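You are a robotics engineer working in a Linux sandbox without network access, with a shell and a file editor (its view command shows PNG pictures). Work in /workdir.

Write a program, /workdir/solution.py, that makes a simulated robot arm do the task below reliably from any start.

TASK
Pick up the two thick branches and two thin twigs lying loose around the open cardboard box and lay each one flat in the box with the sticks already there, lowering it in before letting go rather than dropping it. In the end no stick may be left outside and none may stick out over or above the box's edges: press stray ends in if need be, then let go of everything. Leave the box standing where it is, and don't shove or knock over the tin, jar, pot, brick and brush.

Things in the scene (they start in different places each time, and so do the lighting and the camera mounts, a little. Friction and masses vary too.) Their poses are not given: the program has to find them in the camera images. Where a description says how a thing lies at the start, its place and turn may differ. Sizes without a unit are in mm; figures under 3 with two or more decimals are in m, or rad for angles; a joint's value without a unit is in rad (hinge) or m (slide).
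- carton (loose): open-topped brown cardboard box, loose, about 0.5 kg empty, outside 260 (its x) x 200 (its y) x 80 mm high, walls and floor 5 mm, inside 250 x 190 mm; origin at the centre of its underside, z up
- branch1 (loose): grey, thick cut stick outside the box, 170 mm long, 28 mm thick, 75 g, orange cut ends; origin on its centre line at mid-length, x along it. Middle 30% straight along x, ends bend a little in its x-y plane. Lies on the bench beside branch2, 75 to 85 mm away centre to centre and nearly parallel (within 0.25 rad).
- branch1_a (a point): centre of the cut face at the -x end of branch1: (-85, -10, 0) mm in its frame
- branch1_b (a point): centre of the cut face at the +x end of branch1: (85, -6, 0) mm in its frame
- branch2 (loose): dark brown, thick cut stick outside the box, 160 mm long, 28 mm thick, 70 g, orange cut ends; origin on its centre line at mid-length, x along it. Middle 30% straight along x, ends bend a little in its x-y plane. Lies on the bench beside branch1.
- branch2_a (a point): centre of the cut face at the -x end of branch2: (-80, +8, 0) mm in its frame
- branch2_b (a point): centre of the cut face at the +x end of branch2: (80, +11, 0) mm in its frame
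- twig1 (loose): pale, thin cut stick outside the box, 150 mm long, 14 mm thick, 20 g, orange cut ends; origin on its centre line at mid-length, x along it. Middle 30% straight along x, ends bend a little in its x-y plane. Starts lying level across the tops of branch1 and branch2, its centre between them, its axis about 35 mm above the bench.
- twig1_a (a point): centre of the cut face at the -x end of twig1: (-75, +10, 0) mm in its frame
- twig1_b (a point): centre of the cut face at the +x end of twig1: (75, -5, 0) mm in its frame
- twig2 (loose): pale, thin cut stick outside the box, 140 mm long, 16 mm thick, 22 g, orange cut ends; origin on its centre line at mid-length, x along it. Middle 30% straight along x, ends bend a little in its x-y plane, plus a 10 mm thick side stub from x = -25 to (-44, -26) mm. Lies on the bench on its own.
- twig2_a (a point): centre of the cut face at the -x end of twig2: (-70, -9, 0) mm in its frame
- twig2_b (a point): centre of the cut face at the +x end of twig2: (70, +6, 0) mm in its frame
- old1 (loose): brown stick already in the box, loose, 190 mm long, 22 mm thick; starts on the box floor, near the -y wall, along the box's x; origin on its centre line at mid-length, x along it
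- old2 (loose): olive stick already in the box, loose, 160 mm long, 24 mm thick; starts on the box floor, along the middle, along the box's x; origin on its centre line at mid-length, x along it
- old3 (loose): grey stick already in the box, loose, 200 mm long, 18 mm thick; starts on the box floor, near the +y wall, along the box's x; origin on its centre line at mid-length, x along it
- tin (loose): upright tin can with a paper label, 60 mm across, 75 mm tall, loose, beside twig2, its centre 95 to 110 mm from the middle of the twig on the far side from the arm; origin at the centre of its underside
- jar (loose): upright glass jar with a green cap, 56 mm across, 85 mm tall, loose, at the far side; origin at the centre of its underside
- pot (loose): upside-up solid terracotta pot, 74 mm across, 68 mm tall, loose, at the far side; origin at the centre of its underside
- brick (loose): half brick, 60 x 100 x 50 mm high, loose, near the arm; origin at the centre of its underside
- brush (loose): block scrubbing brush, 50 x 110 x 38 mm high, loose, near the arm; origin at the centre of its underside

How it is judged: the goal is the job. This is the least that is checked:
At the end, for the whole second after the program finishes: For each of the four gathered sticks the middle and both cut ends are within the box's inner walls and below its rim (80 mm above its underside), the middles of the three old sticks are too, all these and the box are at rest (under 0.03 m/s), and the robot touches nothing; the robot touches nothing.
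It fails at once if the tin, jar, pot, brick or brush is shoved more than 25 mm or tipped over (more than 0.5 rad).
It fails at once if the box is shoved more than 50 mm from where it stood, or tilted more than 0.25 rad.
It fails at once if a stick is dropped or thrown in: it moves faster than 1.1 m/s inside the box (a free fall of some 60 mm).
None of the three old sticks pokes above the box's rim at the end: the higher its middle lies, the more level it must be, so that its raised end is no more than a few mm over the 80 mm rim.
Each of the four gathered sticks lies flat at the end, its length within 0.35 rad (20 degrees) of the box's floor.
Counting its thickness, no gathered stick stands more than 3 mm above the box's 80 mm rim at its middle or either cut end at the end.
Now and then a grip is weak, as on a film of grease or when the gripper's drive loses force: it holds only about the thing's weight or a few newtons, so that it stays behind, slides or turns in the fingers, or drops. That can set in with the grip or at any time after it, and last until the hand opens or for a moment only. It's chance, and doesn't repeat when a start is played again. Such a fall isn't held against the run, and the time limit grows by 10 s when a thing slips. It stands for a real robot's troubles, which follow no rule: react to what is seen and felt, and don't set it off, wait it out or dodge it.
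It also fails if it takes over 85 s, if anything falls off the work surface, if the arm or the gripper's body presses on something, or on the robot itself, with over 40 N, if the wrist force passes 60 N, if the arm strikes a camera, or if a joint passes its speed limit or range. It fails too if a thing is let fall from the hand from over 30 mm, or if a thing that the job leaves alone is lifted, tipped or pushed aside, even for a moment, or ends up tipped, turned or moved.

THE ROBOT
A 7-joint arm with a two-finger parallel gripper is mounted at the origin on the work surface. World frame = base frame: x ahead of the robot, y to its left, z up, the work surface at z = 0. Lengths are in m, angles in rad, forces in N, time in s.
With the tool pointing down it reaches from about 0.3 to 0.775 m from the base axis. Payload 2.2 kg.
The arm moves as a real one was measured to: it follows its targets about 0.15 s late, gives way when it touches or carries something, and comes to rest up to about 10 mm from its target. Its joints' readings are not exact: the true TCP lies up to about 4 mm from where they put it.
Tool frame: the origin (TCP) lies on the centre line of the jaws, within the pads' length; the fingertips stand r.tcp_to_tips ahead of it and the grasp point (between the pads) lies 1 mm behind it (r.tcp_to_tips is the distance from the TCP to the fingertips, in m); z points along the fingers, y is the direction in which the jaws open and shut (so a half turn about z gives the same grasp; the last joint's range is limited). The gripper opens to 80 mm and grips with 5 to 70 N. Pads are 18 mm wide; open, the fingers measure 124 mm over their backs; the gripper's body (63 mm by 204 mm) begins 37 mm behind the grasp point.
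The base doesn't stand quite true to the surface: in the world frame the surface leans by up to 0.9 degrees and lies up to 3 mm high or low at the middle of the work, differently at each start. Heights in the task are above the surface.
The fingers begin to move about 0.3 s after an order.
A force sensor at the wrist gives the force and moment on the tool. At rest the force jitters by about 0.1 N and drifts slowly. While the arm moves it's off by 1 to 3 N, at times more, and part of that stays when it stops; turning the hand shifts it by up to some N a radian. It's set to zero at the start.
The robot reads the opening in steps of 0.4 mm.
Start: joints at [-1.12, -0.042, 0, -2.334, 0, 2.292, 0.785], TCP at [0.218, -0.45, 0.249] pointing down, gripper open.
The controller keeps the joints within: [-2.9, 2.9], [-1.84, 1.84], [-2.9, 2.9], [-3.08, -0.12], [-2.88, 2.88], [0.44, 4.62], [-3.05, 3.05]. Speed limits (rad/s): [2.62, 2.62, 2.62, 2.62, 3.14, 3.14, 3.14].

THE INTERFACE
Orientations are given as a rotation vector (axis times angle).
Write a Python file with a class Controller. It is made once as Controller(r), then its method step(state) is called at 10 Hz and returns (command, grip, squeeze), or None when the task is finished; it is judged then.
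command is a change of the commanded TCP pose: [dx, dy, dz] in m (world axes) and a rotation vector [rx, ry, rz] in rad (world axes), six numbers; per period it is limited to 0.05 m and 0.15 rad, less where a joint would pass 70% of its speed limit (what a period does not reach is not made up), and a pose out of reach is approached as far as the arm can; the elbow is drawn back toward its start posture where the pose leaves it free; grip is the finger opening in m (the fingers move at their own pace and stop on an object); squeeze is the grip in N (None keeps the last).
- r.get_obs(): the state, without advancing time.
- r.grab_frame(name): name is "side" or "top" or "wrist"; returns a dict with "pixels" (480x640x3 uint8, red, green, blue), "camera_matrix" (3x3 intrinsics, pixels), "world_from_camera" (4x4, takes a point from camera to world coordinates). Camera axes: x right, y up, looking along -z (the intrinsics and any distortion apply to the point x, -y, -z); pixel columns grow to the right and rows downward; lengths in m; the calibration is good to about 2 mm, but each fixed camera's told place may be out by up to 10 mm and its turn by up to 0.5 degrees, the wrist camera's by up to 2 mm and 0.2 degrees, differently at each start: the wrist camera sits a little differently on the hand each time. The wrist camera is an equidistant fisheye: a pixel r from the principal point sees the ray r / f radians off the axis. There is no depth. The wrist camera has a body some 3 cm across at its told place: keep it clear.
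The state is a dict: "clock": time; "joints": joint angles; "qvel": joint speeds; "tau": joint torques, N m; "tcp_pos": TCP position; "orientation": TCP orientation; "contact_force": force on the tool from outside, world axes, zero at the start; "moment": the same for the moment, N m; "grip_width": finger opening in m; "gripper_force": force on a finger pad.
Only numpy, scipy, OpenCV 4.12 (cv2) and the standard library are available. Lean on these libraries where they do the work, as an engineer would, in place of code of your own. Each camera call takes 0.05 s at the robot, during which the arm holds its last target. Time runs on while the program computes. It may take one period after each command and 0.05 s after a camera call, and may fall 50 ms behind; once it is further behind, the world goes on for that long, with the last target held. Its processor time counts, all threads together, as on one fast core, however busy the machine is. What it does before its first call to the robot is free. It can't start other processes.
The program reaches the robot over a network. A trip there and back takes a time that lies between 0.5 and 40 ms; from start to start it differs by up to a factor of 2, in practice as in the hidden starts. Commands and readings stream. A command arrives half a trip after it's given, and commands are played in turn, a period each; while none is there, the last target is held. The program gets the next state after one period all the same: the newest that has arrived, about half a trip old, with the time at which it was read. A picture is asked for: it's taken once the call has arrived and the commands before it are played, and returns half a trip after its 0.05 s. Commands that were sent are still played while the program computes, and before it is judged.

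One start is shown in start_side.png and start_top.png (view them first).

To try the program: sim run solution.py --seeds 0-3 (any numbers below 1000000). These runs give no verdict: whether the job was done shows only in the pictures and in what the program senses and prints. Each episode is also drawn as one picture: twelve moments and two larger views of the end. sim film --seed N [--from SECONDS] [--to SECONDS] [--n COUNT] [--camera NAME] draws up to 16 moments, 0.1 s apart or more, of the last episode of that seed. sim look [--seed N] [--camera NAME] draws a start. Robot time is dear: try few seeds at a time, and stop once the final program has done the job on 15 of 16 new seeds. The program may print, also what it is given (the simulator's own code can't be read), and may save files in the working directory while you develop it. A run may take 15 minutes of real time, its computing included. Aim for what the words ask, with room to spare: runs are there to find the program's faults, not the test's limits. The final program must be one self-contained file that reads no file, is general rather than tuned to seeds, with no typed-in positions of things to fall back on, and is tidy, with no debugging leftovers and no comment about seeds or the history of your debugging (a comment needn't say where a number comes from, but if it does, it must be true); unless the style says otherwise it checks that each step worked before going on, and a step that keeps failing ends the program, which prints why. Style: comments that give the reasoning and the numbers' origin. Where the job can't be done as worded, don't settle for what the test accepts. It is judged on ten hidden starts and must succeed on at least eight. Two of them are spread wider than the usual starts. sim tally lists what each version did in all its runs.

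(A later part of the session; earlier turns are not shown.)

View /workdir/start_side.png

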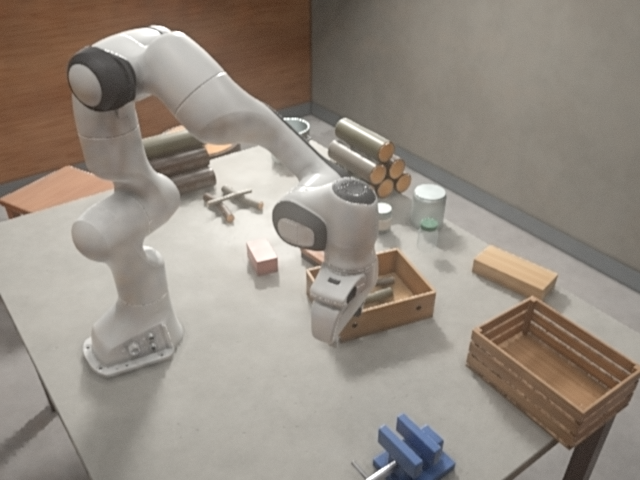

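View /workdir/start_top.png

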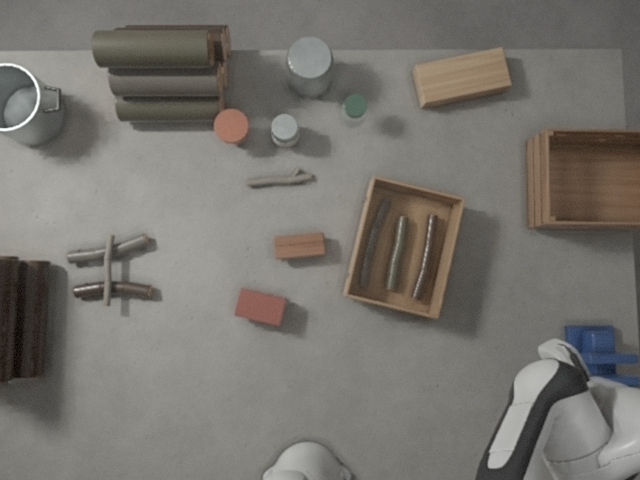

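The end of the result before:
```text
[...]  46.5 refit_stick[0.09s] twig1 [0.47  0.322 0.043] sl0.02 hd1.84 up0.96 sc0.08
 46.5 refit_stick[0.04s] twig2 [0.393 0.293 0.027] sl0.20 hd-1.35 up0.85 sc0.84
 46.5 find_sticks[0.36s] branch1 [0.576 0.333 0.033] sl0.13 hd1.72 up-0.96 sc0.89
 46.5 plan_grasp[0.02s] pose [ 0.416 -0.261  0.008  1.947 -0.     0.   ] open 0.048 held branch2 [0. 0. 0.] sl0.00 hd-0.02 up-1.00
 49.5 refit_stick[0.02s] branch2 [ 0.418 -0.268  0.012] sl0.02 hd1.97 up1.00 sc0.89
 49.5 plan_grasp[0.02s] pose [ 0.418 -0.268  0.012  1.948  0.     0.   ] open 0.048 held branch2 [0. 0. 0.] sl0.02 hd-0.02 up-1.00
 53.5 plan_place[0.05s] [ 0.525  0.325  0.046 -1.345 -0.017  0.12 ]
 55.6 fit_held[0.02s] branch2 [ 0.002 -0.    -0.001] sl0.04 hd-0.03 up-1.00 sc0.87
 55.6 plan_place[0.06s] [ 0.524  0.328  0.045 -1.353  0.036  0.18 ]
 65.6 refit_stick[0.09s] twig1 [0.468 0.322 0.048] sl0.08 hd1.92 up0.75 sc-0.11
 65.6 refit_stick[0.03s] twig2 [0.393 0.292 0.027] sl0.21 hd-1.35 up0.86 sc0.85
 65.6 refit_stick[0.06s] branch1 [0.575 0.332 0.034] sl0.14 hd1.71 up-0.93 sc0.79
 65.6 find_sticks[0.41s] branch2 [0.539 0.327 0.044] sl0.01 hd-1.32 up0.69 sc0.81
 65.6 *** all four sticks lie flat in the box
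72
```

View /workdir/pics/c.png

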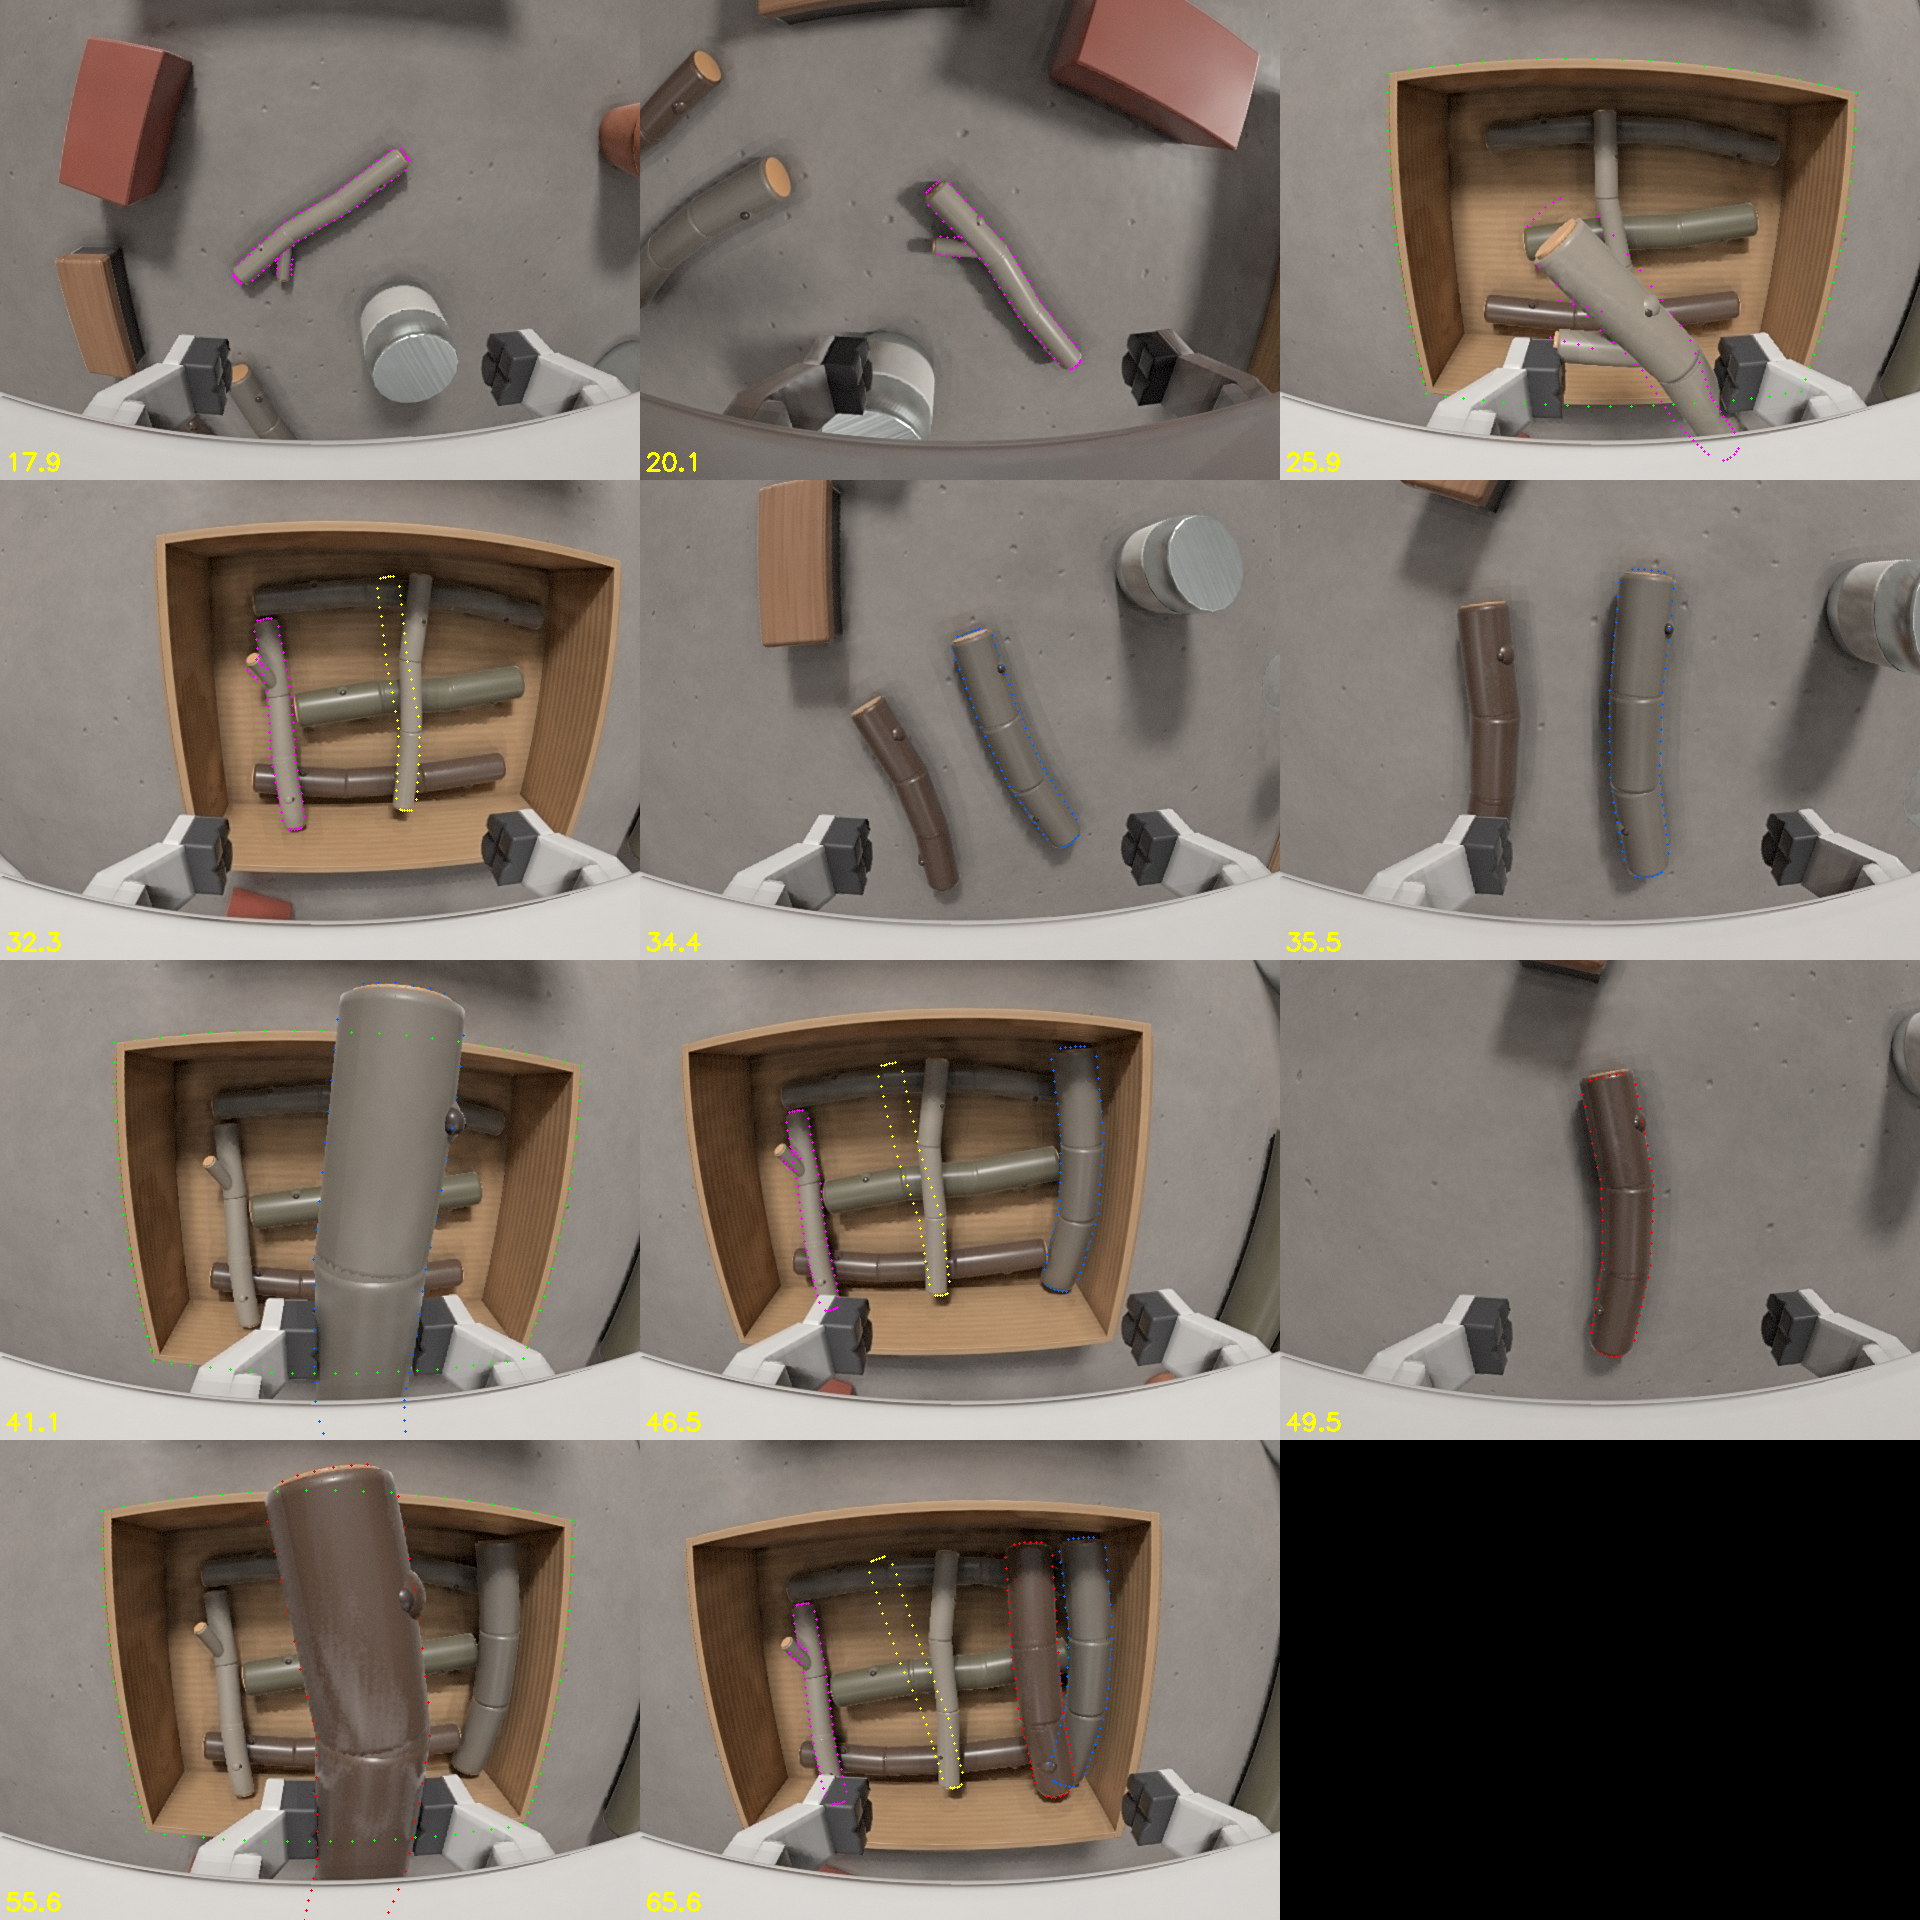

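```bash
cd /workdir; PYTHONPATH=dev python3 - <<'E'
from ed import *
e=Ed()
e.between("def wrist_yaw","# ---------------------------------------------------------------- pictures",'''def wrist_yaw(yaw, xy, span=2.65):
    """The equivalent of `yaw` that keeps the last joint within `span` over xy, else NaN.

    Pointing down, that joint reads 0.785 - (yaw - bearing), and its limit is 3.05.
    """
    middle = heading(xy) + 0.785
    yaw = middle + wrap(yaw - middle)
    return np.where(abs(yaw - middle) < span, yaw, np.nan)


''')
e.rep("yaws = wrist_yaw(yaw + np.array([0, np.pi]), xy)","yaws = wrist_yaw(yaw + np.array([0, np.pi]), xy, 2.88)")
e.rep("1.8 rad/s is under","2 rad/s is under"); e.rep("/ 1.35, abs(span[3] - span[1]) / 1.8","/ 1.4, abs(span[3] - span[1]) / 2.0")
e.between("def plan_grasp","def plan_place",'''def plan_grasp(stick, scene, box, others, hand_yaw, bench_z):
    """The grasp nearest to "square, in the middle" that keeps the hand clear of everything.

    Square across twig2 the body would come down on the tin. So the jaws may also stand askew
    or to one side: shutting then swings the stick into line, and that swing is checked too.
    Where that isn't enough, the hand tilts a little.
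    """
    kind, limit = stick.kind, int((stick.kind.length / 2 - 0.015) / 0.007)
    places = np.arange(-limit, limit + 1) * 0.007
    if kind.stub:               # the 18 mm pads must shut beside the stub, not on it
        places = places[places > STUB[0, 0] + 0.020]
    s, skew, side, roll, lean, flip = combinations(
        places, np.arange(-7, 8) * 0.125, np.arange(-2, 3) * 0.011, np.arange(-2, 3) * 0.1,
        [-0.25, 0, 0.25], [0, np.pi]).T
    point, tangent = stick.pos + kind.centre(s) @ stick.R.T, kind.tangent(s) @ stick.R.T
    yaw = wrist_yaw(heading(tangent) + skew + flip, point)
    slope = np.arcsin(tangent[:, 2]) if stick.slope() > 0.15 else 0
    pitch = lean + np.cos(flip) * np.clip(-slope, -0.5, 0.5)
    # The skewed stick's width between the 20 mm fingers, and 10 mm to spare on each side.
    opening = (2 * kind.radius + 0.02 * abs(np.sin(skew))) / np.cos(skew) + 2 * abs(side) + 0.02
    pos = point + side[:, None] * np.stack([-np.sin(yaw), np.cos(yaw), 0 * yaw], -1)
    # A tilted hand's lower fingertip meets the bench early, which leaves the pads higher.
    floor = min(bench_z, stick.spine()[:, 2].min() - kind.radius)
    tip = 0.008 + (opening / 2 + 0.013) * abs(np.sin(roll)) + 0.010 * abs(np.sin(lean))
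    high = np.maximum(0, np.minimum(point[:, 2] - kind.radius, floor) + tip - point[:, 2])
    pos[:, 2] += high
    poses = np.c_[pos, yaw, pitch, roll]
    cost = ((s / (0.012 if kind.thick else 0.018)) ** 2 + (skew / 0.4) ** 2 + (side / 0.012) ** 2
            + (roll / 0.08) ** 2 + (lean / 0.1) ** 2 + (high / 0.002) ** 2 + 0.3 * abs(yaw - hand_yaw))
    reach = np.linalg.norm(pos[:, :2], axis=-1)
    cost[(opening > OPEN) | (high > 0.0055) | (reach < REACH[0]) | (reach > REACH[1])] = np.nan
    spread = finger_points(1.0) - finger_points(0.0)
    # A stick that already touches something is only kept from swinging further into it.
    resting = min(0.008, scene.distance(stick.spine(), box, bench_z).min() - kind.radius)

    def swung(i, share):
        turn = rot_z(share * skew[i])
        return (point[i] + share * (pos[i] - point[i]) * [1, 1, 0]
                + np.einsum("...ij,...j", turn, stick.pos - point[i]), turn @ stick.R)

    def crowding(i):
        penalty = np.full(len(i), np.inf)
        rough = scene.distance(carry_points(BODY[::4], pos[i], tool_axes(poses[i])), box, bench_z)
        likely = rough.min(-1) > 0.004          # a quarter of the points rules most options out
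        if likely.any():
            i = i[likely]
            fingers = finger_points(0.0) + opening[i, None, None] * spread
            hand = np.concatenate([carry_points(p, pos[i], tool_axes(poses[i])) for p in (BODY, fingers)], 1)
            swing = np.concatenate([carry_points(kind.spine(), *swung(i, k)) for k in (0.5, 1)], 1)
            fixed = scene.distance(hand, box, bench_z)
            swing = scene.distance(swing, box, bench_z) - kind.radius + 0.008 - resting
            free = ((fixed.min(-1) > 0.004) & (swing.min(-1) > 0)
                    & (hand[:, :len(BODY), 2].min(-1) > floor + 0.008))
            penalty[likely] = np.where(free, 2 * shortfall(fixed, 0.016) + shortfall(swing, 0.008)
                                       + shortfall(stick_distance(hand, others + [stick]), 0.006), np.inf)
        return penalty

    i = cheapest(cost, crowding)
    if i is None:
        return None
    return Grasp(poses[i], opening[i], Stick(kind, *swung(i, 1)).into_frame(pos[i], tool_axes(poses[i])))


''')
e.rep("def plan_place(held, box, others, hand_yaw):","def plan_place(held, box, support, others, hand_yaw):")
e.between("    Twigs aim for 19",'    """\n    kind = held',"""    Twigs aim for 17 mm and branches for 60 mm either side of the middle, which leaves a
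    finger's room between neighbours. Off the middle the hand rolls a little, which lifts the
    end of its body over the near wall.

    A bowed branch rolls some 15 mm when let go: away from its belly if it lies on the middle
    old stick (which spans `support` along the box), else towards it. It should not roll
    outward beyond that stick, or it goes on over the ends of the other two.
""")
e.between("    cost = (((abs(x) - (0.065","    cost[(np.linalg.norm(poses",'''    rolls = 0.015 * np.sign(belly) * np.where((x > support[0]) & (x < support[1]), -1, 1)
    runs_off = (rolls * x > 0) & ((x + rolls < support[0] + 0.005) | (x + rolls > support[1] - 0.005))
    cost = (((abs(x) - (0.060 if kind.thick else 0.017)) / 0.010) ** 2 + (skew / 0.12) ** 2
            + (roll / 0.15) ** 2 + 1500 * raised + abs(yaw - hand_yaw) + 6 * (runs_off & kind.thick))
''')
e.rep("plan_place(held, self.box, self.others","plan_place(held, self.box, self.support, self.others")
e.rep("        self.box_measured = False\n","        self.box_measured = False\n        self.support = (-0.08, 0.08)    # the middle old stick's span: its length, until measured\n")
e.rep('''def rim_crossing(''','''def middle_span(view, box):
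    """From where to where along the box the middle old stick (160 mm long, on the floor) lies."""
    x = np.arange(-0.12, 0.1201, 0.002)
    strip = np.stack(np.meshgrid(x, np.arange(-0.03, 0.031, 0.002), [BED - 0.012]), -1)[:, :, 0]
    bark = view.read(view.layers, carry_points(strip, box.pos, rot_z(box.yaw)))[..., 0]
    covered = np.minimum(np.sum(bark > 0.3, 0), 6)      # 12 mm of bark across counts in full
    centre = x[np.convolve(covered, np.ones(81), "same").argmax()]
    return centre - 0.08, centre + 0.08


def rim_crossing(''')
e.between("        self.update_sticks(views)\n        found","        # Whatever the fits",'''        if not any(self.is_done(kind) for kind in KINDS):
            self.support = middle_span(views[0], self.box)
        self.update_sticks(views, [laid])
''')
e.between("    def update_sticks","    # ------------------------------------------------------------ picking",'''    def update_sticks(self, views, unsure=()):
        """Follow the known sticks in view, which a laid or falling one may have nudged."""
        unsure = list(unsure)
        for stick in list(self.sticks.values()):
            if np.linalg.norm(stick.pos[:2] - views[0].hand[0][:2]) < 0.16:
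                fit = refit_stick(views, stick, 0.6 * FALLEN)
                del self.sticks[stick.kind]
                if fit.score > 0.7 and not any(fit.same_as(s, views[0].eye) for s in self.sticks.values()):
                    self.sticks[stick.kind] = fit
                else:
                    unsure.append(stick)
        for stick in unsure:
            found = find_sticks(views, stick.pos - [0, 0, 0.025], [stick.kind],
                                self.others(stick.kind), True, stick)
            if not found:
                self.say(f"{stick.kind.name} can't be made out; taking it to lie where it was")
            self.sticks[stick.kind] = found[0] if found else stick

''')
e.rep('''        del self.sticks[kind]
        arm.holding = kind
''','''        if abs(arm.state["grip_width"] - 2 * kind.radius) > 0.007:
            yield from arm.set_jaws(grasp.opening)
            raise Retry("the jaws didn't shut squarely on it")
        del self.sticks[kind]
        arm.holding = kind
''')
e.rep("if fit.score > 0.35:        #","if fit.score > 0.45:        #")
e.save()
E
cat > dev/t6.py <<'E'
# offline grasp feasibility for twig2 on the saved start pictures (twig located in the top view next to the tin)
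from lib import *
ims=[]
for n,f in enumerate(sorted(glob.glob('data/start_*.pkl'))):
    d=pickle.load(open(f,'rb')); v=View(d['top']); v.im=d['top']['pixels'][...,::-1].copy()
    try: sc=Scene(v)
    except GiveUp as e: print(n,e); continue
    tin=sc.things['tin'][0]
    a,r,dy=combinations(np.arange(0,6.28,0.03),np.arange(0.092,0.114,0.002),np.arange(-.3,.31,.05)).T
    pos=np.c_[tin+r[:,None]*np.c_[np.cos(a),np.sin(a)],0*a+0.008]; R=rot_z(a-np.pi/2+dy)
    P,O=silhouette(TWIG2,pos,R,v.eye,12)
    sco=np.minimum(np.tanh((v.read(v.tint,P-0.006*O,0)-v.read(v.tint,P+0.006*O,0))/0.04),0.8).mean(1)-3*np.maximum(0,v.read(v.warm,P-0.006*O,0).mean(1)-0.1)
    i=sco.argmax(); s=Stick(TWIG2,pos[i],R[i])
    t=time.process_time(); g=plan_grasp(s,sc,sc.box,[],0.0,0.0); t=time.process_time()-t
    draw(v,s)
    if g is None: print(n,'NONE',t)
    else:
        H=carry_points(np.vstack([BODY,finger_points(g.opening)]),g.pose[:3],tool_axes(g.pose)); dots(v,H,(0,255,0))
        sw=g.held.out_of_frame(g.pose[:3],tool_axes(g.pose))
        print(n,'sc%.2f t%.2f clr %.0f swing %.0f s %.0f skew %.2f open %.0f z %.1f pitch/roll %s'%(sco[i],t,1e3*sc.distance(H,sc.box,0).min(),1e3*(sc.distance(sw.spine(),sc.box,0).min()-.008),1e3*np.linalg.norm(g.held.pos),wrap(heading(sw.direction())-heading(s.direction())),g.opening*1e3,g.pose[2]*1e3,g.pose[4:]))
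    for name,(xy,yaw,half,rr,h) in sc.things.items():
        m=abs(rect_distance(BENCH,xy,yaw,half)-rr)<0.002; dots(v,np.c_[BENCH[m],np.full(m.sum(),h)][::2],(255,255,0) if name!='tin' else (0,0,255))
    dots(v,rim_points(sc.box)[0],(255,0,0))
    for p in sc.sites[:3]: cv2.circle(v.im,tuple(np.int32(v.project(np.r_[p,0.01]))),5,(0,255,255),1)
    cv2.putText(v.im,str(n),(45,380),0,0.8,(0,255,255),2); ims.append(v.im[80:390,40:600])
mosaic(ims[24:48],4,'pics/m0.png',.85); mosaic(ims[48:],4,'pics/m1.png',.85)
E
python3 dev/t6.py
```

View /workdir/pics/m0.png

View /workdir/pics/m1.png

```text
0 sc0.73 t0.02 clr 16 swing 17 s 28 skew 0.38 open 45 z 8.0 pitch/roll [0. 0.]
1 sc0.73 t0.01 clr 21 swing 8 s 28 skew 0.62 open 54 z 8.0 pitch/roll [0. 0.]
2 sc0.73 t0.02 clr 17 swing 10 s 28 skew 0.62 open 54 z 8.0 pitch/roll [0. 0.]
3 sc0.69 t0.01 clr 14 swing 14 s 28 skew 0.38 open 45 z 8.0 pitch/roll [0. 0.]
4 sc0.69 t0.01 clr 15 swing 8 s 28 skew 0.38 open 45 z 8.0 pitch/roll [0. 0.]
5 sc0.64 t0.01 clr 15 swing 12 s 14 skew 0.62 open 54 z 8.0 pitch/roll [0. 0.]
6 sc0.71 t0.01 clr 15 swing 32 s 7 skew -0.75 open 60 z 8.0 pitch/roll [0. 0.]
7 sc0.70 t0.02 clr 14 swing 15 s 21 skew 0.50 open 71 z 8.0 pitch/roll [0. 0.]
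8 sc0.56 t0.01 clr 16 swing 27 s 7 skew -0.75 open 60 z 8.0 pitch/roll [0. 0.]
9 sc0.74 t0.02 clr 14 swing 12 s 35 skew 0.50 open 49 z 8.0 pitch/roll [0. 0.]
10 sc0.75 t0.07 clr 7 swing 13 s 28 skew 0.38 open 67 z 12.6 pitch/roll [0.  0.1]
11 sc0.74 t0.02 clr 10 swing 14 s 0 skew 0.88 open 69 z 8.0 pitch/roll [0. 0.]
12 sc0.67 t0.06 clr 9 swing 7 s 28 skew 0.62 open 54 z 10.5 pitch/roll [-0.25  0.  ]
13 sc0.60 t0.01 clr 16 swing 13 s 28 skew 0.50 open 49 z 8.0 pitch/roll [0. 0.]
14 sc0.74 t0.02 clr 17 swing 9 s 35 skew 0.63 open 76 z 8.0 pitch/roll [0. 0.]
15 sc0.75 t0.01 clr 16 swing 17 s 28 skew 0.38 open 45 z 8.0 pitch/roll [0. 0.]
16 sc0.71 t0.01 clr 13 swing 15 s 7 skew 0.62 open 54 z 8.0 pitch/roll [0. 0.]
17 sc0.70 t0.01 clr 20 swing 7 s 28 skew 0.38 open 45 z 8.0 pitch/roll [0. 0.]
18 sc0.75 t0.01 clr 16 swing 8 s 28 skew 0.62 open 54 z 8.0 pitch/roll [0. 0.]
19 sc0.73 t0.01 clr 18 swing 20 s 21 skew 0.50 open 71 z 8.0 pitch/roll [0. 0.]
20 sc0.72 t0.06 clr 9 swing 15 s 42 skew 0.37 open 45 z 11.5 pitch/roll [0.  0.1]
21 sc0.57 t0.02 clr 14 swing 12 s 21 skew 0.50 open 49 z 8.0 pitch/roll [0. 0.]
22 sc0.63 t0.04 clr 13 swing 29 s 7 skew -0.75 open 60 z 10.5 pitch/roll [-0.25  0.  ]
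23 sc0.75 t0.01 clr 17 swing 14 s 28 skew 0.50 open 49 z 8.0 pitch/roll [0. 0.]
24 sc0.56 t0.01 clr 18 swing 42 s 7 skew -0.75 open 60 z 8.0 pitch/roll [0. 0.]
25 sc0.71 t0.01 clr 17 swing 22 s 21 skew 0.62 open 76 z 8.0 pitch/roll [0. 0.]
26 sc0.75 t0.02 clr 13 swing 8 s 28 skew 0.50 open 49 z 8.0 pitch/roll [0. 0.]
27 sc0.72 t0.01 clr 14 swing 17 s 21 skew 0.38 open 45 z 8.0 pitch/roll [0. 0.]
28 sc0.57 t0.01 clr 15 swing 20 s 28 skew 0.50 open 49 z 8.0 pitch/roll [0. 0.]
29 NONE 0.05757423800000083
30 sc0.71 t0.02 clr 15 swing 14 s 42 skew 0.25 open 64 z 8.0 pitch/roll [0. 0.]
31 sc0.74 t0.02 clr 14 swing 25 s 28 skew 0.38 open 45 z 8.0 pitch/roll [0. 0.]
32 sc0.70 t0.02 clr 13 swing 31 s 7 skew -0.75 open 60 z 8.0 pitch/roll [0. 0.]
33 sc0.64 t0.01 clr 16 swing 12 s 7 skew 0.62 open 54 z 8.0 pitch/roll [0. 0.]
34 sc0.70 t0.02 clr 19 swing 8 s 21 skew 0.62 open 54 z 8.0 pitch/roll [0. 0.]
35 sc0.74 t0.01 clr 14 swing 9 s 28 skew 0.50 open 49 z 8.0 pitch/roll [0. 0.]
36 sc0.72 t0.01 clr 18 swing 20 s 21 skew 0.50 open 71 z 8.0 pitch/roll [0. 0.]
37 sc0.56 t0.02 clr 12 swing 15 s 14 skew 0.50 open 49 z 8.0 pitch/roll [0. 0.]
38 sc0.60 t0.02 clr 15 swing 10 s 28 skew 0.62 open 76 z 8.0 pitch/roll [0. 0.]
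39 sc0.72 t0.01 clr 19 swing 11 s 21 skew 0.50 open 49 z 8.0 pitch/roll [0. 0.]
40 sc0.56 t0.02 clr 16 swing 15 s 21 skew 0.50 open 49 z 8.0 pitch/roll [0. 0.]
41 sc0.71 t0.01 clr 14 swing 20 s 7 skew 0.62 open 76 z 8.0 pitch/roll [0. 0.]
42 sc0.68 t0.01 clr 15 swing 17 s 21 skew 0.50 open 49 z 8.0 pitch/roll [0. 0.]
43 sc0.70 t0.02 clr 13 swing 23 s 28 skew 0.38 open 45 z 8.0 pitch/roll [0. 0.]
44 sc0.74 t0.01 clr 16 swing 12 s 7 skew 0.62 open 54 z 8.0 pitch/roll [0. 0.]
45 sc0.71 t0.04 clr 8 swing 6 s 21 skew 0.62 open 76 z 10.5 pitch/roll [0.25 0.  ]
46 sc0.73 t0.02 clr 18 swing 29 s 7 skew -0.75 open 60 z 8.0 pitch/roll [0. 0.]
47 sc0.74 t0.02 clr 14 swing 13 s 35 skew 0.62 open 76 z 8.0 pitch/roll [0. 0.]
48 sc0.74 t0.01 clr 16 swing 8 s 21 skew 0.50 open 49 z 8.0 pitch/roll [0. 0.]
49 sc0.73 t0.01 clr 15 swing 9 s 21 skew 0.38 open 45 z 8.0 pitch/roll [0. 0.]
50 sc0.52 t0.01 clr 16 swing 22 s 28 skew 0.50 open 49 z 8.0 pitch/roll [0. 0.]
51 sc0.75 t0.02 clr 16 swing 19 s 21 skew 0.62 open 54 z 8.0 pitch/roll [0. 0.]
52 sc0.71 t0.02 clr 16 swing 20 s 28 skew 0.38 open 45 z 8.0 pitch/roll [0. 0.]
53 sc0.74 t0.02 clr 15 swing 12 s 35 skew 0.38 open 45 z 8.0 pitch/roll [0. 0.]
54 sc0.69 t0.02 clr 16 swing 13 s 28 skew 0.50 open 49 z 11.8 pitch/roll [0.  0.1]
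55 sc0.73 t0.01 clr 15 swing 9 s 7 skew 0.75 open 60 z 8.0 pitch/roll [0. 0.]
56 sc0.73 t0.02 clr 16 swing 34 s 7 skew -0.75 open 60 z 8.0 pitch/roll [0. 0.]
57 sc0.75 t0.02 clr 16 swing 15 s 21 skew 0.50 open 49 z 8.0 pitch/roll [0. 0.]
58 sc0.70 t0.01 clr 18 swing 7 s 28 skew 0.50 open 49 z 8.0 pitch/roll [0. 0.]
59 sc0.67 t0.02 clr 15 swing 20 s 35 skew 0.50 open 49 z 8.0 pitch/roll [0. 0.]
60 sc0.69 t0.01 clr 16 swing 12 s 7 skew 0.62 open 54 z 8.0 pitch/roll [0. 0.]
61 sc0.72 t0.01 clr 15 swing 16 s 28 skew 0.25 open 42 z 8.0 pitch/roll [0. 0.]
62 sc0.74 t0.02 clr 13 swing 12 s 35 skew 0.63 open 76 z 8.0 pitch/roll [0. 0.]
63 sc0.67 t0.02 clr 15 swing 7 s 35 skew 0.50 open 49 z 8.0 pitch/roll [0. 0.]
64 sc0.75 t0.01 clr 15 swing 23 s 35 skew 0.38 open 45 z 8.0 pitch/roll [0. 0.]
65 sc0.74 t0.02 clr 15 swing 10 s 28 skew 0.62 open 76 z 8.0 pitch/roll [0. 0.]
66 sc0.68 t0.02 clr 14 swing 9 s 28 skew 0.50 open 49 z 8.0 pitch/roll [0. 0.]
67 sc0.75 t0.02 clr 15 swing 12 s 0 skew 0.88 open 69 z 8.0 pitch/roll [0. 0.]
68 sc0.73 t0.02 clr 14 swing 9 s 28 skew 0.50 open 49 z 8.0 pitch/roll [0. 0.]
69 sc0.68 t0.01 clr 15 swing 20 s 21 skew 0.38 open 67 z 8.0 pitch/roll [0. 0.]
70 sc0.67 t0.01 clr 20 swing 10 s 28 skew 0.50 open 49 z 8.0 pitch/roll [0. 0.]
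71 sc0.71 t0.02 clr 14 swing 8 s 21 skew 0.63 open 54 z 8.0 pitch/roll [0. 0.]
```

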